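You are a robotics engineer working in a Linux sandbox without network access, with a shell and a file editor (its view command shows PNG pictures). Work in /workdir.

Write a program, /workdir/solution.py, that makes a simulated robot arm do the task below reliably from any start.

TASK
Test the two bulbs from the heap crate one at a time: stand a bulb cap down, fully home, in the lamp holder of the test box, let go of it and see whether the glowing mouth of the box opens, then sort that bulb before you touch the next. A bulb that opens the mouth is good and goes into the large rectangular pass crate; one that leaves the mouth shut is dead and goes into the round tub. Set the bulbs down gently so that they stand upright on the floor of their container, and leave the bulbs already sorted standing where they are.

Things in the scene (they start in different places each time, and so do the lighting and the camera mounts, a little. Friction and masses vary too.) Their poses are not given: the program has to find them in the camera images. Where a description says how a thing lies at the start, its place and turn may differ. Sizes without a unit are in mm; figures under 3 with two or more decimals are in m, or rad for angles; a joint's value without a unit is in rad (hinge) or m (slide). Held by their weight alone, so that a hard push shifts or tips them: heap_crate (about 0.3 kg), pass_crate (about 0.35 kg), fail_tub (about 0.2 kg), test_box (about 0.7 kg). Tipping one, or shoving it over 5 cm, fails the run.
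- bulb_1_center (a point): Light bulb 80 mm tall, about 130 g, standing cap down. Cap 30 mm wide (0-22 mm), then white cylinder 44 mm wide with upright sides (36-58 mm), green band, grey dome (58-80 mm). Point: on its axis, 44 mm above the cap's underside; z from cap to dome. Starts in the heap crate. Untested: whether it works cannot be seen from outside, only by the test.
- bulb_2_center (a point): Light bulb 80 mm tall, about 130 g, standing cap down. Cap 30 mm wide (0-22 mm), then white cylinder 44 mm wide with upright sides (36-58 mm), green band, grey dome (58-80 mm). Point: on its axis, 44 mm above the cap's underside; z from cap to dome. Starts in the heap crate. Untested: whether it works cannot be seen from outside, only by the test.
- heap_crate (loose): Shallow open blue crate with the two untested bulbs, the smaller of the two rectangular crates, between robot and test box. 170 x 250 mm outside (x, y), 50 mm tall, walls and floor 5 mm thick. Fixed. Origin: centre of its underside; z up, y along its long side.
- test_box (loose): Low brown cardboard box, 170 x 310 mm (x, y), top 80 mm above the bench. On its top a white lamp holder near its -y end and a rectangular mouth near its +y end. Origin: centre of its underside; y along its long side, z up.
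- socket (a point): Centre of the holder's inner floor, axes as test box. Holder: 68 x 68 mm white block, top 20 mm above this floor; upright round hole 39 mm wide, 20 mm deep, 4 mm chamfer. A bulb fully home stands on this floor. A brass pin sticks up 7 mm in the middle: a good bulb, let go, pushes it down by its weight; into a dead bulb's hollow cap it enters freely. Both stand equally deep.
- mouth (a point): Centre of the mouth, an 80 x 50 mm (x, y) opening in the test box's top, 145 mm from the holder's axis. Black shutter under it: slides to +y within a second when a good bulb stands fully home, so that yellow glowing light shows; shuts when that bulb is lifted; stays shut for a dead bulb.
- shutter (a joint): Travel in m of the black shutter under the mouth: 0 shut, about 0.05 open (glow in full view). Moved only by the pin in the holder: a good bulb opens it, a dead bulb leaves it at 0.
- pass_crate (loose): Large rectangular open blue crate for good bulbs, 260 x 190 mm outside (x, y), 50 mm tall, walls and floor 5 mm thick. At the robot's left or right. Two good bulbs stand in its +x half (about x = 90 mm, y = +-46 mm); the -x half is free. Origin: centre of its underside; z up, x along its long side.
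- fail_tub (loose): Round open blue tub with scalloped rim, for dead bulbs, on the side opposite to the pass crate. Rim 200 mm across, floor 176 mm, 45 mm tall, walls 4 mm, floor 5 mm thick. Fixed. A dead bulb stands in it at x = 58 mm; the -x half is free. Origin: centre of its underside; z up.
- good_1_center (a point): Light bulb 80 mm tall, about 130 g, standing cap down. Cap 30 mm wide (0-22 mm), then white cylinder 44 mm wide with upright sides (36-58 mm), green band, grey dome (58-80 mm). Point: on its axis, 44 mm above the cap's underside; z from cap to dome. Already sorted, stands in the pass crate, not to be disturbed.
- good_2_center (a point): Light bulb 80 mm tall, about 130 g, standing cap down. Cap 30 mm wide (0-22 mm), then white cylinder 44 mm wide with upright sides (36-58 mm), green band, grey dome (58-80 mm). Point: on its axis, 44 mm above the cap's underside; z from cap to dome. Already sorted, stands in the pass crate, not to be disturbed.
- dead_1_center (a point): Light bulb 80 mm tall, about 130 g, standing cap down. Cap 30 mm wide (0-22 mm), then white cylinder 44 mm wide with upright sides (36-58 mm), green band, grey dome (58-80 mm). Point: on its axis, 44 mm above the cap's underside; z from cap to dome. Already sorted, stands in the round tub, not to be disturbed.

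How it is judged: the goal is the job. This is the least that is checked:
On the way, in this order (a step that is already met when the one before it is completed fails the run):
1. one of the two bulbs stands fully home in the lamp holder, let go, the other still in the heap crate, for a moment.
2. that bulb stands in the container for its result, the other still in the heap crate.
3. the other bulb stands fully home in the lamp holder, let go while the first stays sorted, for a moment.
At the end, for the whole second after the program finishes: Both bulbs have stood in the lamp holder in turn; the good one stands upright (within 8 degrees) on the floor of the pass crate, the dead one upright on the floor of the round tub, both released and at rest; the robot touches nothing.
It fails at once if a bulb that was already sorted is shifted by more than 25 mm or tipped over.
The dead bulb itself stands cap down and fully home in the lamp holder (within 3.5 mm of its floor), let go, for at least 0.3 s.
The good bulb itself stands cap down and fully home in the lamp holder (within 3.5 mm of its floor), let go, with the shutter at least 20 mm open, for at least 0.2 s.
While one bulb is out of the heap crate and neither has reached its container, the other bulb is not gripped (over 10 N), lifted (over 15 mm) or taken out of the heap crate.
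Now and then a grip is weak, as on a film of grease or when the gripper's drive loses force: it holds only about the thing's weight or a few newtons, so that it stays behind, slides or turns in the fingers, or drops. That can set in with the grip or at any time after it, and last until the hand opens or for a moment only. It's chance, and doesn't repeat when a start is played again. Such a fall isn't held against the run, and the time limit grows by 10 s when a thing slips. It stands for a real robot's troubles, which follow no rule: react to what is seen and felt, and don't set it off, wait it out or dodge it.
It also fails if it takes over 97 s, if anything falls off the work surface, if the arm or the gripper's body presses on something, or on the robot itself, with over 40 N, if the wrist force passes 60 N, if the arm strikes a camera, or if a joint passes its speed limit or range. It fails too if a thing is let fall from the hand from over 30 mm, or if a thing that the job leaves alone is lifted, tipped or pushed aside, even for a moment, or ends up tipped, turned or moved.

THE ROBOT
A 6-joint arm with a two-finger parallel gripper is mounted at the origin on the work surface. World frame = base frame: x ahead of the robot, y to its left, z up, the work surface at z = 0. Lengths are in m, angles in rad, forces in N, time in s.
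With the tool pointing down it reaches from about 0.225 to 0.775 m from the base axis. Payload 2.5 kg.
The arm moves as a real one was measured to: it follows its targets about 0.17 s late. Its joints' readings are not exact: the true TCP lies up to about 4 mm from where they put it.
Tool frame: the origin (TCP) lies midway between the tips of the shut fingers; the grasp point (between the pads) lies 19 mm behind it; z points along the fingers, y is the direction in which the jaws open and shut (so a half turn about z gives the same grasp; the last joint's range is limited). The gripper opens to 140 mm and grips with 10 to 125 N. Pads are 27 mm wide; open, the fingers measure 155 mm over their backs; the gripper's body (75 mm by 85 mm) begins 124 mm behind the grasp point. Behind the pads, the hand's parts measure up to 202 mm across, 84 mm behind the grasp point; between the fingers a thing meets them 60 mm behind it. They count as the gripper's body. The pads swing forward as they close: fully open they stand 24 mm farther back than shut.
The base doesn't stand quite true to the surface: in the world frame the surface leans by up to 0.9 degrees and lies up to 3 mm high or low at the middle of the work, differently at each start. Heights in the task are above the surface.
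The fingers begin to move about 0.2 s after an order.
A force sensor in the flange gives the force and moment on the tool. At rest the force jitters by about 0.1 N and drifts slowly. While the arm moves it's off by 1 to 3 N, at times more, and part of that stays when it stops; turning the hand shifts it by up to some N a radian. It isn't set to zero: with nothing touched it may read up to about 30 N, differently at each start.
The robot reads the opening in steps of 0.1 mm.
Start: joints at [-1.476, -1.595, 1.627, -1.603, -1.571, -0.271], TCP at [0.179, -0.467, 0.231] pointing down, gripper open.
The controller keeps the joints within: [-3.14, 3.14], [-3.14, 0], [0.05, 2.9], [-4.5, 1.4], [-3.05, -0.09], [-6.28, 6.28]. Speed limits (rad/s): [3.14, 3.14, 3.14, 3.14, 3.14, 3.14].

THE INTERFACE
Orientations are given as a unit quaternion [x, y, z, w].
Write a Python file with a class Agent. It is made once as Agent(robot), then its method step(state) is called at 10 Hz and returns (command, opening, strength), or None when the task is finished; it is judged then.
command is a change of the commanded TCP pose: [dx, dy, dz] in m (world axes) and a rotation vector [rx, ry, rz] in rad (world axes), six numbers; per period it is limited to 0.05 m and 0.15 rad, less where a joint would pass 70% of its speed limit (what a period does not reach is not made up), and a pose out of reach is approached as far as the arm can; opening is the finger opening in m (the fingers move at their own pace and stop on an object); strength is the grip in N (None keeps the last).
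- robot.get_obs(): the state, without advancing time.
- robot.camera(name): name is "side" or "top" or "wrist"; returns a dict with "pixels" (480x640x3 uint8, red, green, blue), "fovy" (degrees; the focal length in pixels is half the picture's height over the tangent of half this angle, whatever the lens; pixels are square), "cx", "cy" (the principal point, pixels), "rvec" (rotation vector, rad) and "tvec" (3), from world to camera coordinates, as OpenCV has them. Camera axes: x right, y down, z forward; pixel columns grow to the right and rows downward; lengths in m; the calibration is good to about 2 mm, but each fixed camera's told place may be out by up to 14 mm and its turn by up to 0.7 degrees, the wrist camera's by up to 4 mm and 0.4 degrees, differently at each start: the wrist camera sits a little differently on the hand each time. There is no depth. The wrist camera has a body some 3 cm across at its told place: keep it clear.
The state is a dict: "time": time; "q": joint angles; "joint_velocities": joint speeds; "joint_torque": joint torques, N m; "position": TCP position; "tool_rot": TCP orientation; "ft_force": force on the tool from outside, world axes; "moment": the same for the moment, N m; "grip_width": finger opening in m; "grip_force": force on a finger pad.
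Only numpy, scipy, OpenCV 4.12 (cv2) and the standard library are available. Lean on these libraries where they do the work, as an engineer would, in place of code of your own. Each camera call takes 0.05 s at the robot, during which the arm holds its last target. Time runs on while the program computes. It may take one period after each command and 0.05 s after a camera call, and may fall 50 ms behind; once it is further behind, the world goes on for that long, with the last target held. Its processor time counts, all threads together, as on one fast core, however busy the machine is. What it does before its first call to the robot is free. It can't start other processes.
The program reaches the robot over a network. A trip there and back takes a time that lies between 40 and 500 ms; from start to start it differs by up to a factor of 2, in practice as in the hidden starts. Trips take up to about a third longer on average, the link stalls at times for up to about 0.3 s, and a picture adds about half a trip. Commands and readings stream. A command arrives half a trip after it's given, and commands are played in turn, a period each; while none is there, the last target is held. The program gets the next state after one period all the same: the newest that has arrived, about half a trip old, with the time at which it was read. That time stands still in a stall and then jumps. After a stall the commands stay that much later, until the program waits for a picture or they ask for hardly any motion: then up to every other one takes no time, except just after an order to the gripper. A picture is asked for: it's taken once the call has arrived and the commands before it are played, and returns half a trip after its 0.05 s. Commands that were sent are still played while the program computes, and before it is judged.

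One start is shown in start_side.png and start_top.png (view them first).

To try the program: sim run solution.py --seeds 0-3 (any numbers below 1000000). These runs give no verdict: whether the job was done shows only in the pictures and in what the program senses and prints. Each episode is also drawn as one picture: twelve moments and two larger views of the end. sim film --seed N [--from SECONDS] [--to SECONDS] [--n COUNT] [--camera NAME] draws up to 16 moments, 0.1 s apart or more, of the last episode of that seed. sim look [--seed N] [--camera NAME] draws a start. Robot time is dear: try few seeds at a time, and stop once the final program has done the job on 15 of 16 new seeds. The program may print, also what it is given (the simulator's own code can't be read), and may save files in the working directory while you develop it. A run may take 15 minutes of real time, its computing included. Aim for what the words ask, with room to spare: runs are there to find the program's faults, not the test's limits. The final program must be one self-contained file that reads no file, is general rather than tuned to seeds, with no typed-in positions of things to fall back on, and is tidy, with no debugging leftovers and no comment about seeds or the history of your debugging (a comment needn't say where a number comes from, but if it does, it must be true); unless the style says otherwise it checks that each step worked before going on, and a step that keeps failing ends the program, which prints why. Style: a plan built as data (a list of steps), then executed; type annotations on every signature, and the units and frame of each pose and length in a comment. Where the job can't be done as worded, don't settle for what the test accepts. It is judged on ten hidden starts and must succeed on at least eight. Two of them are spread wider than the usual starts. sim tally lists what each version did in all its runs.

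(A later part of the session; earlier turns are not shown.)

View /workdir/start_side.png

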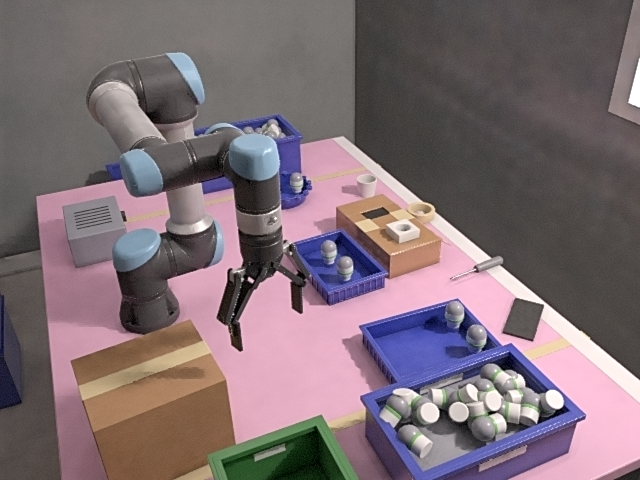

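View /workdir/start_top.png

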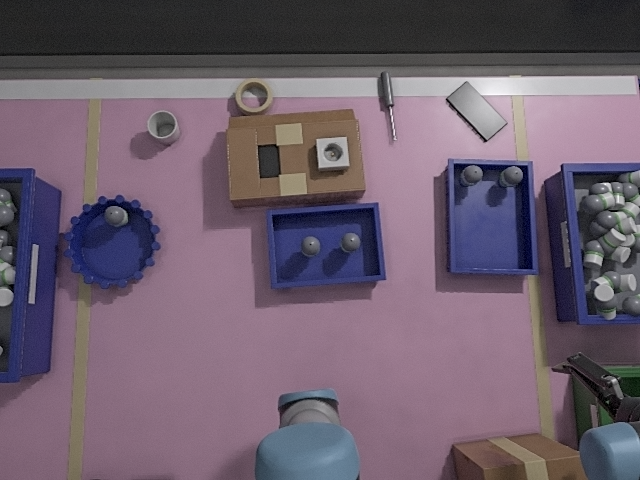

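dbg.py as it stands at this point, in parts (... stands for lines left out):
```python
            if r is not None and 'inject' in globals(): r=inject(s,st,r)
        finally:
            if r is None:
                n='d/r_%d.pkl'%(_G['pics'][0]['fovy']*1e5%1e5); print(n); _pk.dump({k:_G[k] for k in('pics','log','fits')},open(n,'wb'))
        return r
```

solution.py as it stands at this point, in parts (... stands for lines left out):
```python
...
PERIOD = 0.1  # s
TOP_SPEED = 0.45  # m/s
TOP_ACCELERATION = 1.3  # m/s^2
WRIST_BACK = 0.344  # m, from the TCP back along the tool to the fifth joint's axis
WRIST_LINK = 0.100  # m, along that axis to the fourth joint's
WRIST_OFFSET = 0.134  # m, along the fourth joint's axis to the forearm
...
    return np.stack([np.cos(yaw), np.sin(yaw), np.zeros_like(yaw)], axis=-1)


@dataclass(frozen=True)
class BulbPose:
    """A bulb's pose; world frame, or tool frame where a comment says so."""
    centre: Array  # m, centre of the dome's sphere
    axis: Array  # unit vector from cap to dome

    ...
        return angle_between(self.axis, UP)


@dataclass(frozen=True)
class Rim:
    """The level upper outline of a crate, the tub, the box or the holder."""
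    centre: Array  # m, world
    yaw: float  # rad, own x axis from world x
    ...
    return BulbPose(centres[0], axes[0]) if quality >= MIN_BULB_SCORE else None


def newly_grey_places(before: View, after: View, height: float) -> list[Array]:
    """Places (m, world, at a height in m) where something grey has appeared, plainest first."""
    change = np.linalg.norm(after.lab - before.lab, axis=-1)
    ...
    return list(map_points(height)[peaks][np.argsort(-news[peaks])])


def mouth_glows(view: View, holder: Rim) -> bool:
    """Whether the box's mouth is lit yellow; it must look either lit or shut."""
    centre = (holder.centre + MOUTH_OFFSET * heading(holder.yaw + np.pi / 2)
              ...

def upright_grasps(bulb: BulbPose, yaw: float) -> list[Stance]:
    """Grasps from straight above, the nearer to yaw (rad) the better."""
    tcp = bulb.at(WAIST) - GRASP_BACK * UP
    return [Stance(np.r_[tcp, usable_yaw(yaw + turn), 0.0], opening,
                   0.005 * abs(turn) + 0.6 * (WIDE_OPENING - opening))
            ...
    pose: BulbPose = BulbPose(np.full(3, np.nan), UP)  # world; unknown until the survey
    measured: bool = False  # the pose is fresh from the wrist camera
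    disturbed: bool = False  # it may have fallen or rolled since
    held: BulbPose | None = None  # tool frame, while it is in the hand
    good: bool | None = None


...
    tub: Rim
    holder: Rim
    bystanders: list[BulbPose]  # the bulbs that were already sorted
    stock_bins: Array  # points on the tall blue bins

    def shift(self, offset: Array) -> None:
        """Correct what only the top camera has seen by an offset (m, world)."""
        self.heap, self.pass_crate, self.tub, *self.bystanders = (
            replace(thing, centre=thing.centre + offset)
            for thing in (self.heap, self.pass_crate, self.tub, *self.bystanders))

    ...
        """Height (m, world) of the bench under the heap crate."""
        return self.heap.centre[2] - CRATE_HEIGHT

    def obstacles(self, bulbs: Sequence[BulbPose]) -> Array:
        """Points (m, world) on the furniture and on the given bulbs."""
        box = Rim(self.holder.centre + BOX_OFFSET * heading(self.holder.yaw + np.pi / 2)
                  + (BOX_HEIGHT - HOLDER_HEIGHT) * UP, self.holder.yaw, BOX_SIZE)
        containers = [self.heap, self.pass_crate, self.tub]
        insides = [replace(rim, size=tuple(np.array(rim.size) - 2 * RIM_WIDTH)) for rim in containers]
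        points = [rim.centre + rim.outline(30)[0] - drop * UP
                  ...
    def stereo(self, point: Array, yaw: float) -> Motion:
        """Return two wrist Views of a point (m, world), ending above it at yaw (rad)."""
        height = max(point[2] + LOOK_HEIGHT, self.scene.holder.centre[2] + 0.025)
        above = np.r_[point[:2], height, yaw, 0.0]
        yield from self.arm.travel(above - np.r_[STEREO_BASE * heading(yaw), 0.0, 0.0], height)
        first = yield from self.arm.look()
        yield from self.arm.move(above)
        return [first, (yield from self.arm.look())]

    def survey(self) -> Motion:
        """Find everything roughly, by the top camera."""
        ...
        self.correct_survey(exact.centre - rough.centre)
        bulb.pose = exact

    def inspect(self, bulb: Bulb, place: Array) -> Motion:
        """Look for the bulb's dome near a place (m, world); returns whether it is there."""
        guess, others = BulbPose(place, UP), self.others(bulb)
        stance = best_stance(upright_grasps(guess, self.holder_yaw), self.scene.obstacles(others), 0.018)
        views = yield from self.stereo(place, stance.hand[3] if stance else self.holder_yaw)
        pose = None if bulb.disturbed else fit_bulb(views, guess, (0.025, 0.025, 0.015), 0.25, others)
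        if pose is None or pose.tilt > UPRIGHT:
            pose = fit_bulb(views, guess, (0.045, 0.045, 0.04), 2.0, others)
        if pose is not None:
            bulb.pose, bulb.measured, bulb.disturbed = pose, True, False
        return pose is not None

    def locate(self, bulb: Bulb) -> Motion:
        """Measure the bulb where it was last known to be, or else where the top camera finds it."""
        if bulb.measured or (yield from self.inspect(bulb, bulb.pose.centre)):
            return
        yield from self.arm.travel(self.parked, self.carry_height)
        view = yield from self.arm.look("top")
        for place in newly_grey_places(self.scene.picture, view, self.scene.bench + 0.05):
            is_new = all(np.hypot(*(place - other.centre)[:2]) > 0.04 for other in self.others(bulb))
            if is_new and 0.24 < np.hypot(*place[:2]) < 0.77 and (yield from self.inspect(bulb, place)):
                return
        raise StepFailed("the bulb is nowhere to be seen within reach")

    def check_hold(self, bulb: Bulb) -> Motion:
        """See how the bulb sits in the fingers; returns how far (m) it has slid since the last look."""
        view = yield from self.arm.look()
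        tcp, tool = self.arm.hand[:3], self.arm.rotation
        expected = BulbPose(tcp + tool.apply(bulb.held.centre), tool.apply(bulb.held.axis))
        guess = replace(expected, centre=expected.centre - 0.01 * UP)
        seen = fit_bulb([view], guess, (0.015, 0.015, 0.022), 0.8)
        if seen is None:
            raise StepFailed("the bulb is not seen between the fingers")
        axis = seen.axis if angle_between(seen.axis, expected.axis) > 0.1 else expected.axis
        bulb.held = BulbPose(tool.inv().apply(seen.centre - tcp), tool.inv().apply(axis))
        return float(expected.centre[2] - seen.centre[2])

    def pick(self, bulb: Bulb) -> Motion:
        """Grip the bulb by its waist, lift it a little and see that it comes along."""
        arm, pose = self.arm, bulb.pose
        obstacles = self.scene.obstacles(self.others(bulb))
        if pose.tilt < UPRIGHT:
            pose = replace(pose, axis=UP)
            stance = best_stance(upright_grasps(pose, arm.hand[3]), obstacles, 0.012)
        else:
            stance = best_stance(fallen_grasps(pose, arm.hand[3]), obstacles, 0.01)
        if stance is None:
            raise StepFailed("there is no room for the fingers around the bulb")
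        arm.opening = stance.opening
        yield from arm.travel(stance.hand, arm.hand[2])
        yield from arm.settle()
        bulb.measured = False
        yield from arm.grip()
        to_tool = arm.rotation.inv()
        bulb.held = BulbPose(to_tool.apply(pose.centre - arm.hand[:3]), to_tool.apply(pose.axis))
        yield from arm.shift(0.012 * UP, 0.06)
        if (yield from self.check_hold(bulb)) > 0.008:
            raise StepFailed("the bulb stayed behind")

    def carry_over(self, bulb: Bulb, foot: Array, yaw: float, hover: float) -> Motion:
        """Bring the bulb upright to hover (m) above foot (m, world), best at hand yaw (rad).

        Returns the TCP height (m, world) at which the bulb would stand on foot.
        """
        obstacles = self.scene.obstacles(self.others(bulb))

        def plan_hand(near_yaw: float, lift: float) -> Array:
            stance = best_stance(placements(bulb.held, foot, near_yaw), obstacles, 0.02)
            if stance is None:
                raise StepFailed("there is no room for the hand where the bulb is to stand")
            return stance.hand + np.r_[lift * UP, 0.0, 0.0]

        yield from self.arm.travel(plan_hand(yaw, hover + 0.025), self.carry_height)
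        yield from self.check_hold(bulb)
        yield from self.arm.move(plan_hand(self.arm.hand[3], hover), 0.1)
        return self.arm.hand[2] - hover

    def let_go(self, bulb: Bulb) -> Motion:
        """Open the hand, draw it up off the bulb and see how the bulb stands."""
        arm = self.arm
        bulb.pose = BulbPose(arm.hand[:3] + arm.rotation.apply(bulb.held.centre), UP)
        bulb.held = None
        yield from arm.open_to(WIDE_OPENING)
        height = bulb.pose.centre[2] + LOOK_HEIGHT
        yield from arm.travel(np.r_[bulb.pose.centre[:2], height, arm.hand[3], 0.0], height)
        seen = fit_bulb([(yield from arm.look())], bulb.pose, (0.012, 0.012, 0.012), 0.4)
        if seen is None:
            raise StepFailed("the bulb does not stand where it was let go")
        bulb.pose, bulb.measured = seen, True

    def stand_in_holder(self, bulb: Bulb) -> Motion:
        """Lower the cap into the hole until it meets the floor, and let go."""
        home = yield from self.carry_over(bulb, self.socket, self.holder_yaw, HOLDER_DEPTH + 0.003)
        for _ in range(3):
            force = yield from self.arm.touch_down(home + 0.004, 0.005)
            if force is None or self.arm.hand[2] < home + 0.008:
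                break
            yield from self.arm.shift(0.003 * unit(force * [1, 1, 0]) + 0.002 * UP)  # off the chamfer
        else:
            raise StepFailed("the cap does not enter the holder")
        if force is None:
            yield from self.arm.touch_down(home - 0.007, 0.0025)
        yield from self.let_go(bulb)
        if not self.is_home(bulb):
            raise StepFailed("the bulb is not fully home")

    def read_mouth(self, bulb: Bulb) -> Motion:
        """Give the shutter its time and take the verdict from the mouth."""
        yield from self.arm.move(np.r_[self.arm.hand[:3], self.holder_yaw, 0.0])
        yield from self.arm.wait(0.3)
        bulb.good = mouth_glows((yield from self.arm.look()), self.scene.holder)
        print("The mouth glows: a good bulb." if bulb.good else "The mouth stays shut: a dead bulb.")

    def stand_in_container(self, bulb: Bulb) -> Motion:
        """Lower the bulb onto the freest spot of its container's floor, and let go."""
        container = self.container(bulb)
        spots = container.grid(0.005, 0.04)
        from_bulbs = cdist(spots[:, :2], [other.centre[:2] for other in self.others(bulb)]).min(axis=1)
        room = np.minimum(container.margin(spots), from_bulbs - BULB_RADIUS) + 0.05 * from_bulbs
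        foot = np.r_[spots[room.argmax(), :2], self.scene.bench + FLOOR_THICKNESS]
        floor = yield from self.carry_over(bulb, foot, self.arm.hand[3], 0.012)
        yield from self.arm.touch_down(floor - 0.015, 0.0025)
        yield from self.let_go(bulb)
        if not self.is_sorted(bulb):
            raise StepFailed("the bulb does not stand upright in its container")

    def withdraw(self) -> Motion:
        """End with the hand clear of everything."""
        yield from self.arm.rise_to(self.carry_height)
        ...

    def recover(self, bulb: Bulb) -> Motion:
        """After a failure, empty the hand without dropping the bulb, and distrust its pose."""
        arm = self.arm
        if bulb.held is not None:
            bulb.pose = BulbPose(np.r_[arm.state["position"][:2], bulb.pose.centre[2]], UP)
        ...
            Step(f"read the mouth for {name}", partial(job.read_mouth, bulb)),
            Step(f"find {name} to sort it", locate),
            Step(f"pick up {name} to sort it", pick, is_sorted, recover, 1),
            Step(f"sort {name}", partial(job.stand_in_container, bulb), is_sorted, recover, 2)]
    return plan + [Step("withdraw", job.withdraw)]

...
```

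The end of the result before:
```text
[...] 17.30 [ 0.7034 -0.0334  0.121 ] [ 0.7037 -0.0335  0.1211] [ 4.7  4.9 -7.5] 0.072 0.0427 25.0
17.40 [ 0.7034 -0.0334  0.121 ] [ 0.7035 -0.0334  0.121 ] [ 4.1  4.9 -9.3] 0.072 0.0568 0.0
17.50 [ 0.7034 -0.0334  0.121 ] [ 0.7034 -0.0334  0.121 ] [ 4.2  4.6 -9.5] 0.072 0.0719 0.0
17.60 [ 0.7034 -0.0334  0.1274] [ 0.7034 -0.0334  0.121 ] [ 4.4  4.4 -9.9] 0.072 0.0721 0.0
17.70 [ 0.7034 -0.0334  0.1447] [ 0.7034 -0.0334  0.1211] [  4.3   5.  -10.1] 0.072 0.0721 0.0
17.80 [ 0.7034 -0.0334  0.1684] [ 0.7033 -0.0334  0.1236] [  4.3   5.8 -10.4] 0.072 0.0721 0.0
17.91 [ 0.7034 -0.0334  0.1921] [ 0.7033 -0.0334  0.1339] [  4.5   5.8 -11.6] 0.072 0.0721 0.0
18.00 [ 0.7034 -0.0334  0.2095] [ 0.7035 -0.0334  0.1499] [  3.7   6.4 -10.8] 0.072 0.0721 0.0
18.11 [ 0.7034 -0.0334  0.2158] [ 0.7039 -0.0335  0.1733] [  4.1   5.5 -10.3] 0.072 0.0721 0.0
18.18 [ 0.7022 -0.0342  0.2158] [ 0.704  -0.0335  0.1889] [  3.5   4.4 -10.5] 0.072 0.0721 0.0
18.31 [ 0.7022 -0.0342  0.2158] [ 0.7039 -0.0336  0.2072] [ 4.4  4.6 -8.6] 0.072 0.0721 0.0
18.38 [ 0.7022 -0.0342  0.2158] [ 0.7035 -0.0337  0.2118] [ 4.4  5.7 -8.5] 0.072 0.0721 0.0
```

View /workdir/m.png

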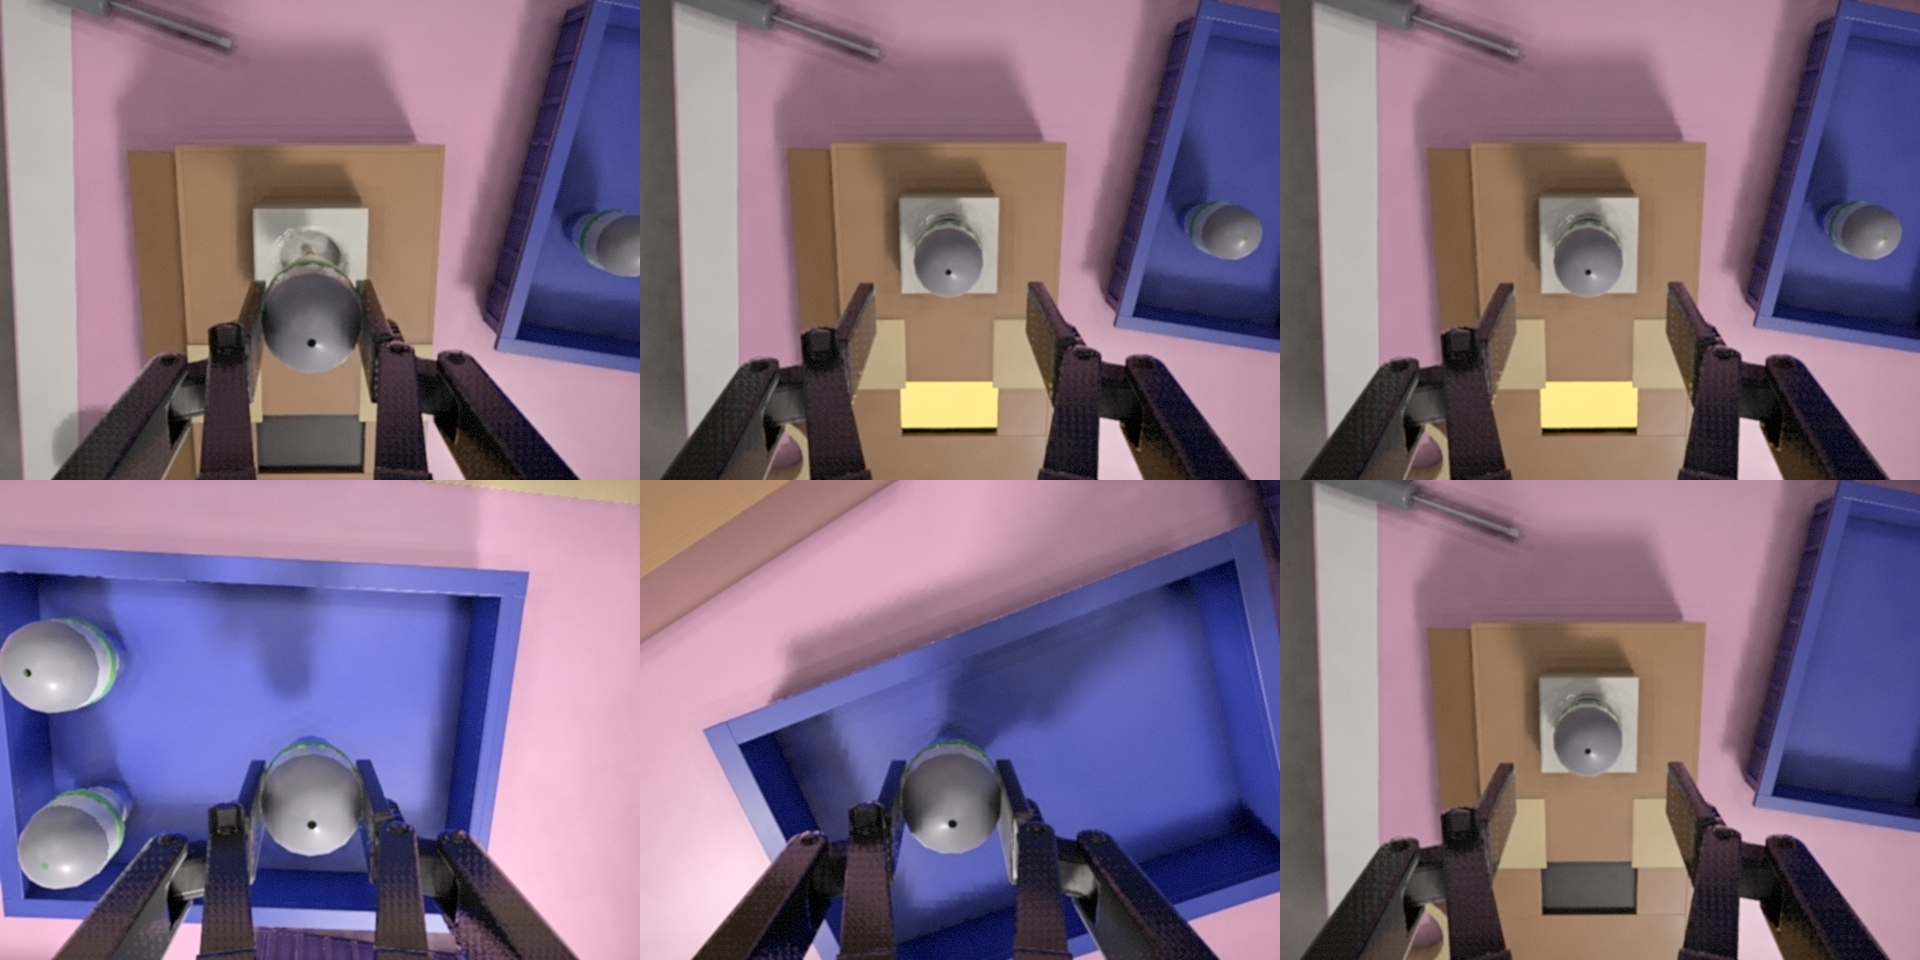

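```bash
cd /workdir; rm part1.py part2.py; python3 - <<'E'
s=open('solution.py').read()
def rep(a,b):
    global s
    assert s.count(a)==1,a
    s=s.replace(a,b)
def between(a,b,new):
    global s
    i=s.index(a);j=s.index(b,i); s=s[:i]+new+s[j:]
rep("""    held: BulbPose | None = None  # tool frame, while it is in the hand
""","""    carried: bool = False  # it has been taken away from that pose
    held: BulbPose | None = None  # tool frame, while it is in the hand
""")
between("    def inspect(","    def let_go(",'''    def inspect(self, bulb: Bulb, place: Array) -> Motion:
        """Look for the bulb's dome near a place (m, world); returns whether it is there."""
        guess, others = BulbPose(place, UP), self.others(bulb)
        stance = best_stance(upright_grasps(guess, self.holder_yaw), self.scene.obstacles(others), 0.018)
        yaw = self.holder_yaw if stance is None or bulb.carried else stance.hand[3]
        views = yield from self.stereo(place, yaw)
        pose = None if bulb.disturbed else fit_bulb(views, guess, (0.025, 0.025, 0.015), 0.25, others)
        if pose is None or pose.tilt > UPRIGHT:
            pose = fit_bulb(views, guess, (0.045, 0.045, 0.04), 2.0, others)
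        if pose is None:
            return False
        if bulb.carried or pose.tilt > UPRIGHT:
            self.scene.remeasure_crates(views, pose.centre)
        bulb.pose, bulb.measured, bulb.disturbed, bulb.carried = pose, True, False, False
        return True

    def locate(self, bulb: Bulb) -> Motion:
        """Measure the bulb where it was last known to be, or else where the top camera finds it."""
        if bulb.measured or (not bulb.carried and (yield from self.inspect(bulb, bulb.pose.centre))):
            return
        bulb.disturbed = True
        yield from self.arm.travel(self.parked, self.carry_height)
        view = yield from self.arm.look("top")
        for place in [*self.scene.newcomers(view), bulb.pose.centre]:
            is_free = all(np.hypot(*(place - other.centre)[:2]) > 0.035 for other in self.others(bulb))
            if is_free and 0.2 < np.hypot(*place[:2]) < 0.8 and (yield from self.inspect(bulb, place)):
                return
        raise StepFailed("the bulb is nowhere to be seen within reach")

    def in_hand(self, bulb: Bulb) -> BulbPose:
        """World pose of the held bulb."""
        tool = self.arm.rotation
        return BulbPose(self.arm.hand[:3] + tool.apply(bulb.held.centre), tool.apply(bulb.held.axis))

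    def note_hold(self, bulb: Bulb, pose: BulbPose) -> None:
        """Record that the bulb, now at a world pose, moves with the hand."""
        to_tool = self.arm.rotation.inv()
        bulb.held = BulbPose(to_tool.apply(pose.centre - self.arm.hand[:3]), to_tool.apply(pose.axis))

    def check_hold(self, bulb: Bulb) -> Motion:
        """See how the bulb sits in the fingers; returns how far (m) it has sunk since the last look."""
        view = yield from self.arm.look()
        expected = self.in_hand(bulb)
        guess = replace(expected, centre=expected.centre - 0.01 * UP)
        seen = fit_bulb([view], guess, (0.015, 0.015, 0.022), 0.8)
        if seen is None:
            raise StepFailed("the bulb is not seen between the fingers")
        has_turned = angle_between(seen.axis, expected.axis) > 0.1
        self.note_hold(bulb, seen if has_turned else replace(seen, axis=expected.axis))
        return float(expected.centre[2] - seen.centre[2])

    def grasp_for(self, bulb: Bulb) -> Stance | None:
        """The best free grasp of a measured bulb."""
        grasps = upright_grasps if bulb.pose.tilt < UPRIGHT else fallen_grasps
        return best_stance(grasps(bulb.pose, self.arm.hand[3]), self.scene.obstacles(self.others(bulb)), 0.012)

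    def roll_clear(self, bulb: Bulb) -> Motion:
        """Roll a lying bulb away from what it rests against, under the shut fingers' tips."""
        arm, waist = self.arm, bulb.pose.at(WAIST)
        obstacles = self.scene.obstacles(self.others(bulb))
        side = unit(np.cross(bulb.pose.axis, UP))
        away = max((side, -side), key=lambda way: cdist([waist + 0.02 * way],
                                                        obstacles[obstacles[:, 2] > waist[2] - 0.01]).min())
        top = waist + BULB_RADIUS * UP
        stance = best_stance([Stance(np.r_[top, usable_yaw(np.arctan2(way[1], way[0])), 0.0], 0.004,
                                     0.001 * angle_between(way, heading(arm.hand[3])))
                              for way in (side, -side)], obstacles, 0.004)
        if stance is None or bulb.pose.tilt < np.radians(60):
            raise StepFailed("there is no room for the fingers at the bulb")
        arm.opening, bulb.measured, bulb.disturbed = stance.opening, False, True
        yield from arm.travel(stance.hand + np.r_[0.008 * UP, 0.0, 0.0], arm.hand[2])
        if (yield from arm.touch_down(top[2] - 0.008, 0.002)) is None:
            raise StepFailed("the fingertips do not meet the bulb")
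        yield from arm.shift(0.045 * away - 0.001 * UP, 0.06)
        bulb.pose = replace(bulb.pose, centre=bulb.pose.centre + 0.03 * away)
        yield from arm.shift(0.05 * UP)
        arm.opening = WIDE_OPENING
        yield from self.locate(bulb)

    def pick(self, bulb: Bulb) -> Motion:
        """Grip the bulb by its waist, lift it a little and see that it comes along."""
        arm = self.arm
        stance = self.grasp_for(bulb)
        if stance is None:
            yield from self.roll_clear(bulb)
            stance = self.grasp_for(bulb)
        if stance is None:
            raise StepFailed("there is no room for the fingers around the bulb")
        stands = bulb.pose.tilt < UPRIGHT
        arm.opening, bulb.measured = stance.opening, False
        room = clearance(stance.hand, stance.opening, self.scene.obstacles(self.others(bulb)))
        by_feel = 0.04 if room < 0.007 else 0.0 if stands else 0.008  # m, last part of the way down
        yield from arm.travel(stance.hand + np.r_[by_feel * UP, 0.0, 0.0], arm.hand[2])
        if by_feel and (yield from arm.touch_down(stance.hand[2], 0.004)) is not None:
            if arm.hand[2] > stance.hand[2] + 0.01:
                raise StepFailed("the fingers met something on their way down")
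            yield from arm.shift(0.005 * UP)
        yield from arm.settle()
        yield from arm.grip()
        self.note_hold(bulb, replace(bulb.pose, axis=UP) if stands else bulb.pose)
        yield from arm.shift(0.015 * UP, 0.06)
        if (yield from self.check_hold(bulb)) > (0.005 if stands else 0.01):
            yield from arm.touch_down(stance.hand[2], 0.003)
            raise StepFailed("the bulb slid in the fingers")
        bulb.carried = True

    def carry_over(self, bulb: Bulb, foot: Array, yaw: float, hover: float) -> Motion:
        """Bring the bulb upright to hover (m) above foot (m, world), best at hand yaw (rad)."""
        obstacles = self.scene.obstacles(self.others(bulb))

        def plan_hand(near_yaw: float, lift: float) -> Array:
            stance = best_stance(placements(bulb.held, foot, near_yaw), obstacles, 0.02)
            if stance is None:
                raise StepFailed("there is no room for the hand where the bulb is to stand")
            return stance.hand + np.r_[lift * UP, 0.0, 0.0]

        yield from self.arm.travel(plan_hand(yaw, hover + 0.025), self.carry_height)
        yield from self.check_hold(bulb)
        yield from self.arm.travel(plan_hand(self.arm.hand[3], hover), self.arm.hand[2])

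    def lower_to(self, bulb: Bulb, height: float, lead: float) -> Motion:
        """Arm.touch_down, at most until the held bulb's cap is at a height (m, world)."""
        drop = self.in_hand(bulb).at(CAP_END)[2] - height
        return (yield from self.arm.touch_down(self.arm.hand[2] - drop, lead))

''')
rep("""        bulb.pose = BulbPose(arm.hand[:3] + arm.rotation.apply(bulb.held.centre), UP)
        bulb.held = None
""","""        bulb.pose, bulb.held, bulb.carried = replace(self.in_hand(bulb), axis=UP), None, False
""")
between("        home = yield from self.carry_over","        yield from self.let_go",'''        floor = self.socket[2]
        yield from self.carry_over(bulb, self.socket, self.holder_yaw, HOLDER_DEPTH + 0.003)
        for _ in range(3):
            force = yield from self.lower_to(bulb, floor + 0.004, 0.005)
            if force is None:
                yield from self.lower_to(bulb, floor - 0.007, 0.002)
                break
            yield from self.check_hold(bulb)
            if self.in_hand(bulb).at(CAP_END)[2] < floor + 0.008:
                break
            yield from self.arm.shift(0.003 * unit(force * [1, 1, 0]) + 0.002 * UP)  # off the chamfer
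        else:
            raise StepFailed("the cap does not enter the holder")
''')
between("    def stand_in_container(","    def withdraw(",'''    def stand_in(self, bulb: Bulb, container: Rim) -> Motion:
        """Lower the bulb onto the freest spot of a container's floor, and let go."""
        spots = container.grid(0.005, 0.04)
        from_bulbs = cdist(spots[:, :2], [other.centre[:2] for other in self.others(bulb)]).min(axis=1)
        room = np.minimum(container.margin(spots), 0.8 * from_bulbs) + 0.05 * from_bulbs
        foot = np.r_[spots[room.argmax(), :2], self.scene.bench + FLOOR_THICKNESS]
        yield from self.carry_over(bulb, foot, self.arm.hand[3], 0.012)
        yield from self.lower_to(bulb, foot[2] - 0.015, 0.0022)
        yield from self.let_go(bulb)

    def sort(self, bulb: Bulb) -> Motion:
        """Stand the bulb in the container for its result."""
        yield from self.stand_in(bulb, self.container(bulb))
        if not self.is_sorted(bulb):
            raise StepFailed("the bulb does not stand upright in its container")

''')
rep("job.stand_in_container","job.sort")
between("        arm = self.arm\n        if bulb.held is not None:","\n\n@dataclass(frozen=True)\nclass Step",'''        if bulb.carried and self.arm.holding:
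            yield from self.stand_in(bulb, self.scene.heap)
        bulb.held, bulb.measured, bulb.disturbed = None, False, True
        if self.arm.opening == 0.0:
            yield from self.arm.open_to(NARROW_OPENING)
        yield from self.arm.rise_to(self.scene.holder.centre[2] + 0.025)
        self.arm.opening = WIDE_OPENING
''')
between("def newly_grey_places","def mouth_glows","")
between("    def obstacles(","        containers = [",'''    @property
    def box(self) -> Rim:
        """The test box's top."""
        return Rim(self.holder.centre + BOX_OFFSET * heading(self.holder.yaw + np.pi / 2)
                   + (BOX_HEIGHT - HOLDER_HEIGHT) * UP, self.holder.yaw, BOX_SIZE)

    def remeasure_crates(self, views: Sequence[View], near: Array) -> None:
        """Refine, by wrist pictures, the pose of any crate close to a point (m, world)."""
        def refined(crate: Rim) -> Rim:
            if crate.margin(near) < -0.06:
                return crate
            fitted, quality = fit_rim(views, crate, (0.012, 0.012, 0.004, 0.05))
            return fitted if quality > MIN_RIM_SCORE else crate

        self.heap, self.pass_crate = refined(self.heap), refined(self.pass_crate)

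    def newcomers(self, view: View) -> list[Array]:
        """Places (m, world) where the top camera sees something newly grey, plainest first."""
        changed = np.linalg.norm(view.lab - self.picture.lab, axis=-1) > 8
        cells = map_points(self.bench + 0.04)
        cells[self.box.margin(cells) > 0] += BOX_HEIGHT * UP
        news = blur(sample(np.maximum(view.grey, view.green) * changed,
                           view.project(cells - self.top_error)), 3.0)
        peaks = (news == cv2.dilate(news, np.ones((15, 15), np.uint8))) & (news > 0.2)
        return list(cells[peaks][np.argsort(-news[peaks])])

    def obstacles(self, bulbs: Sequence[BulbPose]) -> Array:
        """Points (m, world) on the furniture and on the given bulbs."""
        box = self.box
''')
rep("""tall blue bins
""","""tall blue bins
    top_error: Array = field(default_factory=lambda: np.zeros(3))  # to add to what the top camera sees
""")
rep("""        self.heap, self.pass_crate, self.tub, *self""","""        self.top_error = self.top_error + offset
        self.heap, self.pass_crate, self.tub, *self""")
rep("tcp = bulb.at(WAIST) - GRASP_BACK * UP","tcp = bulb.centre + (WAIST - GRASP_BACK) * UP")
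rep("""        above = np.r_[point[:2], height, yaw, 0.0]
        yield from self.arm.travel(above - np.r_[STEREO_BASE * heading(yaw), 0.0, 0.0], height)
        first = yield from self.arm.look()
        yield from self.arm.move(above)
        return [first, (yield from self.arm.look())]
""","""        views = []
        for back in (STEREO_BASE, 0.0):
            spot = (point - back * heading(yaw))[:2]
            spot = unit(spot) * np.clip(np.linalg.norm(spot), *EASY_REACH)
            yield from self.arm.travel(np.r_[spot, height, yaw, 0.0], height)
            views.append((yield from self.arm.look()))
        return views
""")
rep("WRIST_BACK =","EASY_REACH = (0.26, 0.76)  # m from the base axis, with the tool pointing down\nWRIST_BACK =")
open('solution.py','w').write(s)
d=open('dbg.py').read().replace("['fovy']*1e5%1e5","['tvec'][2]*1e7%1e5")
open('dbg.py','w').write(d)
E
cat > inj.py <<'E'
_I={'n':0,'grips':0,'was':False,'left':0}
def inject(s,st,r):
    if 'k' not in _I:
        g=np.random.default_rng(int(_G['pics'][0]['tvec'][2]*1e7%1e5)); _I['k']=g.integers(1,5); _I['at']=g.integers(12,30); print('inject',_I)
    if s.arm.holding and not _I['was']: _I['grips']+=1; _I['n']=0
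    _I['was']=s.arm.holding; _I['n']+=1
    if s.arm.holding and _I['grips']==_I['k'] and _I['n']==_I['at']: _I['left']=3; print(_t(),'INJECT',s.arm.hand)
    if _I['left']: _I['left']-=1; return r[0],.048,r[2]
    return r
E
cat solution.py dbg.py inj.py > devi.py; sim run devi.py --seeds 3-8 | grep -v touch
```

```text
seed 3: stopped at 47.63 s: the force at the wrist passed 60 N (47.63 s, 0.92 s of it while the program computed)
  peaks (forces smoothed over 0.04 s; joint_speed as a share of its limit): {'wrist_N': 62.15, 'joint_speed': 0.38}
  printed:
    inject {'n': 0, 'grips': 0, 'was': False, 'left': 0, 'k': np.int64(3), 'at': np.int64(21)}
      4.7   rim [ 0.6939 -0.0518  0.112 ] [-4.1 12.2  7. ] -0.000 q0.71
      7.5   fit [3, 4] q0.73 cpu0.11 [ 0.4711 -0.1283  0.0621] d[ 5.2 -0.5 -7.9] tilt 2.4
     10.4   fit [5] q0.78 cpu0.08 [ 0.4705 -0.1295  0.0782] d[-0.6 -1.2 11.1] tilt 3.1
     12.9   fit [6] q0.60 cpu0.09 [ 0.694  -0.0509  0.1953] d[0.1 0.9 7.3] tilt 2.6
     18.8   fit [7] q0.64 cpu0.07 [ 0.6943 -0.0512  0.147 ] d[ 0.4  0.6 -1.2] tilt 1.0
    The mouth glows: a good bulb.
     25.7   fit [9] q0.64 cpu0.08 [ 0.6938 -0.0521  0.1635] d[-0.5 -1.  11.5] tilt 1.3
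     29.1   fit [10] q0.83 cpu0.10 [ 0.3752 -0.4114  0.1019] d[-0.  -0.5 12.8] tilt 2.8
     34.4   fit [11] q0.73 cpu0.06 [ 0.3757 -0.4102  0.0618] d[0.5 0.7 0.2] tilt 2.2
     38.2   fit [12, 13] q0.73 cpu0.10 [ 0.4772 -0.0314  0.0618] d[-1.9  0.9 -0.4] tilt 2.2
     41.0   fit [14] q0.81 cpu0.08 [ 0.4766 -0.0331  0.0796] d[-0.6 -1.6 12.9] tilt 2.8
     42.6 INJECT [ 0.6497 -0.0463  0.172  -1.6578  0.    ]
     46.1 !! ('the arm does not reach its target',) [ 0.6963 -0.0505  0.1679]
    Could not stand the second bulb in the holder: the arm does not reach its target. Trying again.
seed 4: stopped at 107.01 s: out of time (107.01 s, 2.71 s of it while the program computed)
  peaks (forces smoothed over 0.04 s; joint_speed as a share of its limit): {'wrist_N': 27.89, 'joint_speed': 0.46}
  printed:
    inject {'n': 0, 'grips': 0, 'was': False, 'left': 0, 'k': np.int64(1), 'at': np.int64(23)}
      5.0   rim [0.6581 0.0587 0.1084] [8.1 2.7 3.4] 0.009 q0.69
      8.5   fit [3, 4] q0.68 cpu0.11 [0.424  0.1489 0.0638] d[-2.1 -1.8 -2.6] tilt 2.2
     11.5   fit [5] q0.82 cpu0.08 [0.4254 0.1484 0.0811] d[ 1.3 -0.5 12.3] tilt 2.9
     13.2 INJECT [ 0.5533  0.0999  0.1684 -0.8355 -0.    ]
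     13.9 !! ('the bulb slipped out of the fingers',) [0.6182 0.0754 0.1687]
    Could not stand the first bulb in the holder: the bulb slipped out of the fingers. Trying again.
     21.7   fit [7, 8] q0.92 cpu0.21 [0.4139 0.0736 0.0289] d[ 15.9  -2.4 -11.9] tilt 86.8
     21.7   rim [0.4318 0.0934 0.0537] [-5.2 -2.7  2.9] 0.010 q0.57
     29.8   fit [9, 10] q0.98 cpu0.18 [0.4141 0.0991 0.0282] d[-0.1 -4.4 -0.7] tilt 89.6
     29.8   rim [0.4318 0.0934 0.0539] [-0.1  0.   0.2] 0.000 q0.55
     29.8 !! ('there is no room for the fingers around the bulb',) [0.4141 0.1042 0.1334]
    Could not pick up the first bulb to test it: there is no room for the fingers around the bulb. Trying again.
     32.6   fit [11, 12] q0.98 cpu0.19 [0.414  0.0992 0.0272] d[-0.1  0.1 -1. ] tilt 89.6
     32.6   rim [0.4317 0.0934 0.0539] [-0.1 -0.  -0.1] 0.001 q0.54
     41.0   fit [13, 14] q0.97 cpu0.18 [0.4152 0.1247 0.0287] d[ 1.  -4.5  1.4] tilt 89.4
     41.0   rim [0.432  0.0937 0.054 ] [0.3 0.3 0.2] 0.001 q0.51
     50.8   fit [15] q0.83 cpu0.08 [0.4002 0.1248 0.0233] d[-15.    0.1 -10.3] tilt 100.7
     53.1 !! ('the bulb slid in the fingers',) [0.3968 0.1251 0.0223]
    Could not pick up the first bulb to test it: the bulb slid in the fingers. Trying again.
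     58.3   fit [16, 17] q0.97 cpu0.18 [0.4157 0.1245 0.0284] d[ 0.5 -0.2 -0.3] tilt 89.4
     58.3   rim [0.4316 0.0936 0.0538] [-0.4 -0.1 -0.2] -0.004 q0.51
     68.1   fit [18] q0.83 cpu0.08 [0.4086 0.1255 0.0384] d[-7.1  1.   5.1] tilt 92.1
     73.1   fit [19] q0.63 cpu0.10 [0.6601 0.05   0.2011] d[ 2.  -8.7 16.7] tilt 2.1
     74.8   fit [20] q0.58 cpu0.11 [0.6596 0.0477 0.1686] d[  1.5 -11.   11. ] tilt 40.6
     77.8   fit [21] q0.58 cpu0.10 [0.6619 0.0429 0.1554] d[ 1.5 -1.9 15.2] tilt 41.5
     79.3   fit [22] q0.58 cpu0.10 [0.6591 0.0421 0.1554] d[ 0.  -0.  10.1] tilt 41.4
     79.8 !! ('the cap does not enter the holder',) [0.6546 0.0651 0.1306]
    Could not stand the first bulb in the holder: the cap does not enter the holder. Trying again.
     83.0   fit [23] q0.74 cpu0.08 [0.4362 0.1371 0.1076] d[-0.4 -1.5 13.8] tilt 0.9
     86.3 !! ('the arm does not reach its target',) [0.4374 0.1418 0.0412]
    Could not find the first bulb to test it: the arm does not reach its target. Trying again.
     89.6   fit [24] q0.74 cpu0.07 [0.4365 0.1388 0.1033] d[-0.1  0.3  9.6] tilt 1.1
     93.2   fit [25] q0.52 cpu0.11 [0.4397 0.1365 0.0835] d[ 3.1 -2.1  4.6] tilt 16.1
     95.9   fit [26, 27] q0.71 cpu0.24 [0.425  0.1813 0.0435] d[-14.8  44.8 -40. ] tilt 82.9
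     95.9   rim [0.4323 0.0938 0.0547] [0.7 0.2 0.9] 0.007 q0.49
    104.6   fit [28] q0.88 cpu0.07 [0.4244 0.1809 0.0444] d[-0.6 -0.4 -4.1] tilt 88.0
seed 5: ran (95.02 s, 2.24 s of it while the program computed)
  peaks (forces smoothed over 0.04 s; joint_speed as a share of its limit): {'wrist_N': 14.82, 'joint_speed': 0.69}
  printed:
    inject {'n': 0, 'grips': 0, 'was': False, 'left': 0, 'k': np.int64(2), 'at': np.int64(25)}
      4.7   rim [ 0.6811 -0.0504  0.1072] [3.1 5.6 2.2] 0.010 q0.73
      7.5   fit [3, 4] q0.74 cpu0.12 [ 0.4702 -0.097   0.0594] d[-3.  -6.7 -5.9] tilt 2.2
     10.6   fit [5] q0.76 cpu0.07 [ 0.4689 -0.0983  0.0763] d[-1.2 -1.3 12. ] tilt 3.0
     13.0   fit [6] q0.65 cpu0.08 [ 0.681  -0.05    0.1922] d[-0.2  0.3  9. ] tilt 3.3
     18.8   fit [7] q0.67 cpu0.07 [ 0.6813 -0.0495  0.1427] d[ 0.2  0.9 -2.2] tilt 1.4
    The mouth stays shut: a dead bulb.
     26.0   fit [9] q0.66 cpu0.08 [ 0.6801 -0.0501  0.1585] d[-1.3 -0.6 10.8] tilt 1.6
     27.9 INJECT [ 0.5234  0.3098  0.1672 -2.7158  0.    ]
     28.8 !! ('the bulb slipped out of the fingers',) [0.4961 0.3722 0.1672]
    Could not sort the first bulb: the bulb slipped out of the fingers. Trying again.
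     40.8   fit [11, 12] q0.95 cpu0.19 [0.5429 0.3889 0.0311] d[ 0.9 16.9 -5.3] tilt 88.1
     49.9   fit [13, 14] q1.01 cpu0.19 [0.5233 0.4013 0.0301] d[ 6.4 -2.5 -1. ] tilt 89.0
     49.9 !! ('there is no room for the fingers around the bulb',) [0.5162 0.4043 0.1322]
    Could not pick up the first bulb to sort it: there is no room for the fingers around the bulb. Trying again.
     55.0   fit [15, 16] q1.05 cpu0.19 [0.5194 0.4057 0.031 ] d[-3.9  4.4  1. ] tilt 89.2
     66.4   fit [17, 18] q1.00 cpu0.21 [0.5074 0.4094 0.0316] d[ 13.9 -11.4   0.6] tilt 89.4
     66.4 !! ('there is no room for the fingers around the bulb',) [0.4932 0.4213 0.1322]
    Could not pick up the first bulb to sort it: there is no room for the fingers around the bulb. Trying again.
     69.1   fit [19, 20] q1.00 cpu0.19 [0.5074 0.4096 0.0323] d[0.  0.2 0.7] tilt 89.4
     80.1   fit [21, 22] q1.03 cpu0.21 [0.5193 0.4054 0.0308] d[-14.1  10.8  -1.4] tilt 88.8
     80.1 !! ('there is no room for the fingers around the bulb',) [0.534  0.3948 0.1324]
    Could not pick up the first bulb to sort it: there is no room for the fingers around the bulb. Trying again.
     84.7   fit [23, 24] q1.01 cpu0.24 [0.5233 0.4014 0.0313] d[ 4.  -4.   0.5] tilt 86.9
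     93.3   fit [25, 26] q0.99 cpu0.17 [0.4996 0.4141 0.031 ] d[ 2.1 -2.5 -0.3] tilt 89.6
     93.3 !! ('there is no room for the fingers around the bulb',) [0.4971 0.4171 0.1322]
    Giving up: could not pick up the first bulb to sort it in 4 tries: there is no room for the fingers around the bulb.
    d/r_93905.pkl
seed 6: stopped at 51.18 s: the force at the wrist passed 60 N (51.18 s, 1.52 s of it while the program computed)
  peaks (forces smoothed over 0.04 s; joint_speed as a share of its limit): {'wrist_N': 65.33, 'joint_speed': 0.52}
  printed:
    inject {'n': 0, 'grips': 0, 'was': False, 'left': 0, 'k': np.int64(2), 'at': np.int64(21)}
      4.8   rim [ 0.69   -0.0711  0.1134] [0.  4.9 8.4] -0.009 q0.69
      8.0   fit [3, 4] q0.71 cpu0.12 [0.467  0.1518 0.0702] d[ 1.   2.9 -1.2] tilt 2.6
     10.9   fit [5] q0.77 cpu0.08 [0.4655 0.1508 0.0873] d[-1.5 -1.1 12.2] tilt 2.6
     13.7   fit [6] q0.59 cpu0.08 [ 0.69   -0.0702  0.1963] d[0.  0.9 7. ] tilt 1.0
     19.5   fit [7] q0.62 cpu0.07 [ 0.6905 -0.0702  0.1487] d[ 0.5  0.9 -1.7] tilt 2.0
    The mouth glows: a good bulb.
     26.5   fit [9] q0.59 cpu0.08 [ 0.689  -0.0707  0.1641] d[-1.5 -0.5 10.4] tilt 1.6
     28.0 INJECT [ 0.5573  0.1923  0.1734 -1.7538  0.    ]
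     28.7 !! ('the bulb slipped out of the fingers',) [0.4986 0.31   0.1734]
    Could not sort the first bulb: the bulb slipped out of the fingers. Trying again.
     37.7   fit [11, 12] q0.69 cpu0.22 [0.4238 0.2303 0.0293] d[-18.2  -5.7 -17.8] tilt 86.6
     37.7   rim [0.4576 0.0826 0.0587] [-3.5 -1.3  1.5] -0.010 q0.39
     37.7   rim [0.4956 0.3744 0.0599] [-1.4 -2.1  2.7] -0.021 q0.50
     47.0   fit [13, 14] q0.83 cpu0.18 [0.4224 0.2471 0.029 ] d[  2.8 -12.9  -0.4] tilt 89.6
     47.0   rim [0.4573 0.0825 0.058 ] [-3.8 -1.3  0.8] -0.008 q0.34
     47.0   rim [0.4965 0.3845 0.0596] [ 0.9 10.1 -0.3] -0.037 q0.47
     47.0 !! ('there is no room for the fingers around the bulb',) [0.4197 0.2606 0.1384]
    Could not pick up the first bulb to sort it: there is no room for the fingers around the bulb. Trying again.
     49.8   fit [15, 16] q0.62 cpu0.19 [0.4227 0.247  0.0316] d[ 0.3 -0.2  2.6] tilt 5.8
seed 7: ran (71.56 s, 2.64 s of it while the program computed)
  peaks (forces smoothed over 0.04 s; joint_speed as a share of its limit): {'wrist_N': 20.14, 'joint_speed': 0.45}
  printed:
    inject {'n': 0, 'grips': 0, 'was': False, 'left': 0, 'k': np.int64(1), 'at': np.int64(15)}
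      4.5   rim [ 0.6958 -0.1074  0.1122] [1.8 4.6 7.2] 0.001 q0.73
      7.5   fit [3, 4] q0.79 cpu0.13 [0.4472 0.0397 0.066 ] d[-0.6  3.1 -4.2] tilt 2.8
     10.3   fit [5] q0.89 cpu0.07 [0.4479 0.039  0.0812] d[ 0.7 -0.6 10.2] tilt 2.8
     11.2 INJECT [ 0.4522  0.0367  0.1722 -1.4515  0.    ]
     12.1 !! ('the bulb slipped out of the fingers',) [ 0.5557 -0.0236  0.1737]
    Could not stand the first bulb in the holder: the bulb slipped out of the fingers. Trying again.
     19.7   fit [7, 8] q1.05 cpu0.20 [0.481  0.1008 0.0338] d[11.   8.8 -9.2] tilt 87.7
     19.7   rim [0.436  0.0028 0.0561] [ 0.8 -0.   3.1] 0.008 q0.49
     29.6   fit [9, 10] q1.03 cpu0.23 [0.4898 0.0846 0.0339] d[-7.2  9.1  0. ] tilt 86.4
     29.6   rim [0.4358 0.0029 0.0556] [-0.2  0.1 -0.5] -0.004 q0.51
     29.6 !! ('there is no room for the fingers around the bulb',) [0.4969 0.0758 0.1372]
    Could not pick up the first bulb to test it: there is no room for the fingers around the bulb. Trying again.
     32.3   fit [11, 12] q1.03 cpu0.18 [0.4893 0.0847 0.0333] d[-0.4  0.1 -0.5] tilt 87.0
     32.3   rim [0.4358 0.003  0.0556] [ 0.   0.1 -0. ] -0.002 q0.50
     43.8   fit [13, 14] q1.05 cpu0.16 [0.4698 0.0988 0.0331] d[ 4.3 -4.1 -0.2] tilt 86.7
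     43.8   rim [0.4354 0.0014 0.0559] [-0.5 -1.6  0.3] -0.007 q0.45
     43.8 !! ('there is no room for the fingers around the bulb',) [0.466  0.103  0.1373]
    Could not pick up the first bulb to test it: there is no room for the fingers around the bulb. Trying again.
     47.6   fit [15, 16] q1.05 cpu0.15 [0.4689 0.1004 0.0338] d[-0.9  1.6  0.7] tilt 87.7
     47.6   rim [0.4361 0.0029 0.0559] [ 0.7  1.5 -0.1] 0.011 q0.49
     57.5   fit [17, 18] q1.03 cpu0.17 [0.4892 0.0846 0.0337] d[-3.5  2.5 -0.1] tilt 86.0
     57.5   rim [0.4362 0.0027 0.0552] [ 0.1 -0.2 -0.7] -0.011 q0.50
     57.5 !! ('there is no room for the fingers around the bulb',) [0.4926 0.0829 0.1372]
    Could not pick up the first bulb to test it: there is no room for the fingers around the bulb. Trying again.
     60.0   fit [19, 20] q1.02 cpu0.19 [0.4894 0.0841 0.0327] d[ 0.2 -0.4 -1. ] tilt 88.0
     60.0   rim [0.4363 0.0027 0.0557] [ 0.1 -0.   0.5] 0.001 q0.49
     69.8   fit [21, 22] q1.04 cpu0.17 [0.4682 0.0989 0.0347] d[ 3.5 -2.2  2. ] tilt 85.7
     69.8   rim [0.4365 0.0026 0.056 ] [ 0.2 -0.1  0.4] 0.004 q0.48
     69.8 !! ('there is no room for the fingers around the bulb',) [0.4646 0.1014 0.1372]
    Giving up: could not pick up the first bulb to test it in 4 tries: there is no room for the fingers around the bulb.
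    d/r_56930.pkl
seed 8: stopped at 97.01 s: out of time (97.01 s, 1.77 s of it while the program computed)
  peaks (forces smoothed over 0.04 s; joint_speed as a share of its limit): {'wrist_N': 13.32, 'joint_speed': 0.5}
  printed:
    inject {'n': 0, 'grips': 0, 'was': False, 'left': 0, 'k': np.int64(4), 'at': np.int64(14)}
      5.0   rim [0.6856 0.0057 0.1106] [-0.4 13.7  5.6] -0.004 q0.71
      7.7   fit [3, 4] q0.79 cpu0.12 [ 0.4633 -0.0172  0.0664] d[ 1.7  1.2 -2.2] tilt 2.2
     10.5   fit [5] q0.87 cpu0.08 [ 0.4635 -0.0183  0.0818] d[ 0.1 -1.2 10.4] tilt 1.5
     13.1   fit [6] q0.78 cpu0.08 [0.6856 0.0066 0.1935] d[-0.   1.   6.9] tilt 1.5
     18.7   fit [7] q0.71 cpu0.08 [0.6856 0.0066 0.1447] d[ 0.   1.  -1.9] tilt 1.2
    The mouth stays shut: a dead bulb.
     25.7   fit [9] q0.78 cpu0.10 [0.6864 0.0053 0.162 ] d[ 0.8 -1.4 12.2] tilt 1.2
     28.9   fit [10] q0.79 cpu0.09 [ 0.5112 -0.3482  0.1046] d[-0.1 -0.1 11.2] tilt 1.6
     33.8   fit [11] q0.80 cpu0.07 [ 0.5106 -0.3477  0.0637] d[-0.7  0.4 -2.8] tilt 2.3
     37.7   fit [12, 13] q0.75 cpu0.10 [0.4699 0.0917 0.065 ] d[-1.4  0.8 -1.3] tilt 3.5
     40.5   fit [14] q0.89 cpu0.08 [0.4709 0.0911 0.0803] d[ 1.  -0.6 10.3] tilt 1.4
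     43.0   fit [15] q0.77 cpu0.08 [0.6856 0.0061 0.1955] d[-0.   0.4  8.9] tilt 1.4
     48.5   fit [16] q0.70 cpu0.07 [0.6855 0.0068 0.1447] d[-0.1  1.2 -2.6] tilt 1.2
    The mouth glows: a good bulb.
     56.2   fit [18] q0.78 cpu0.09 [0.6862 0.0056 0.1621] d[ 0.7 -1.2 12.4] tilt 1.1
     57.2 INJECT [ 0.6772  0.0189  0.1706 -1.6759 -0.    ]
     57.9 !! ('the bulb slipped out of the fingers',) [0.624  0.0978 0.1707]
    Could not sort the second bulb: the bulb slipped out of the fingers. Trying again.
     65.9   fit [20, 21] q1.03 cpu0.20 [0.4668 0.0428 0.0311] d[ 16.8   2.8 -12.3] tilt 87.2
     65.9   rim [0.4817 0.0408 0.0541] [-2.6 -2.1  0.7] -0.001 q0.57
     71.6   fit [22] q0.88 cpu0.09 [0.4551 0.0405 0.0237] d[-11.7  -2.3 -12.4] tilt 99.3
     73.7 !! ('the bulb slid in the fingers',) [0.449  0.0381 0.0238]
    Could not pick up the second bulb to sort it: the bulb slid in the fingers. Trying again.
     77.7   fit [23, 24] q1.04 cpu0.18 [0.4672 0.0435 0.0287] d[ 0.4  0.7 -2.4] tilt 89.1
     77.7   rim [0.4825 0.0406 0.0542] [ 0.8 -0.3  0.2] -0.001 q0.64
     82.6   fit [25] q0.88 cpu0.09 [0.4538 0.0382 0.0197] d[-13.4  -5.3 -14.1] tilt 101.8
     84.8 !! ('the bulb slid in the fingers',) [0.4494 0.0386 0.0216]
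    Could not pick up the second bulb to sort it: the bulb slid in the fingers. Trying again.
     88.8   fit [26, 27] q1.03 cpu0.18 [0.4673 0.0439 0.0288] d[0.  0.4 0. ] tilt 89.8
     88.8   rim [0.4827 0.0406 0.0541] [ 0.2  0.  -0.1] 0.000 q0.64
     94.1   fit [28] q0.90 cpu0.08 [0.4565 0.0416 0.0261] d[-10.8  -2.3  -7.7] tilt 98.9
     96.2 !! ('the bulb slid in the fingers',) [0.4495 0.0391 0.0221]
    Could not pick up the second bulb to sort it: the bulb slid in the fingers. Trying again.
seed 3 drawn, picture: /workdir/pics/film_12_3.png
seed 4 drawn, picture: /workdir/pics/film_12_4.png
seed 5 drawn, picture: /workdir/pics/film_12_5.png
seed 6 drawn, picture: /workdir/pics/film_12_6.png
seed 7 drawn, picture: /workdir/pics/film_12_7.png
seed 8 drawn, picture: /workdir/pics/film_12_8.png
6 run
```

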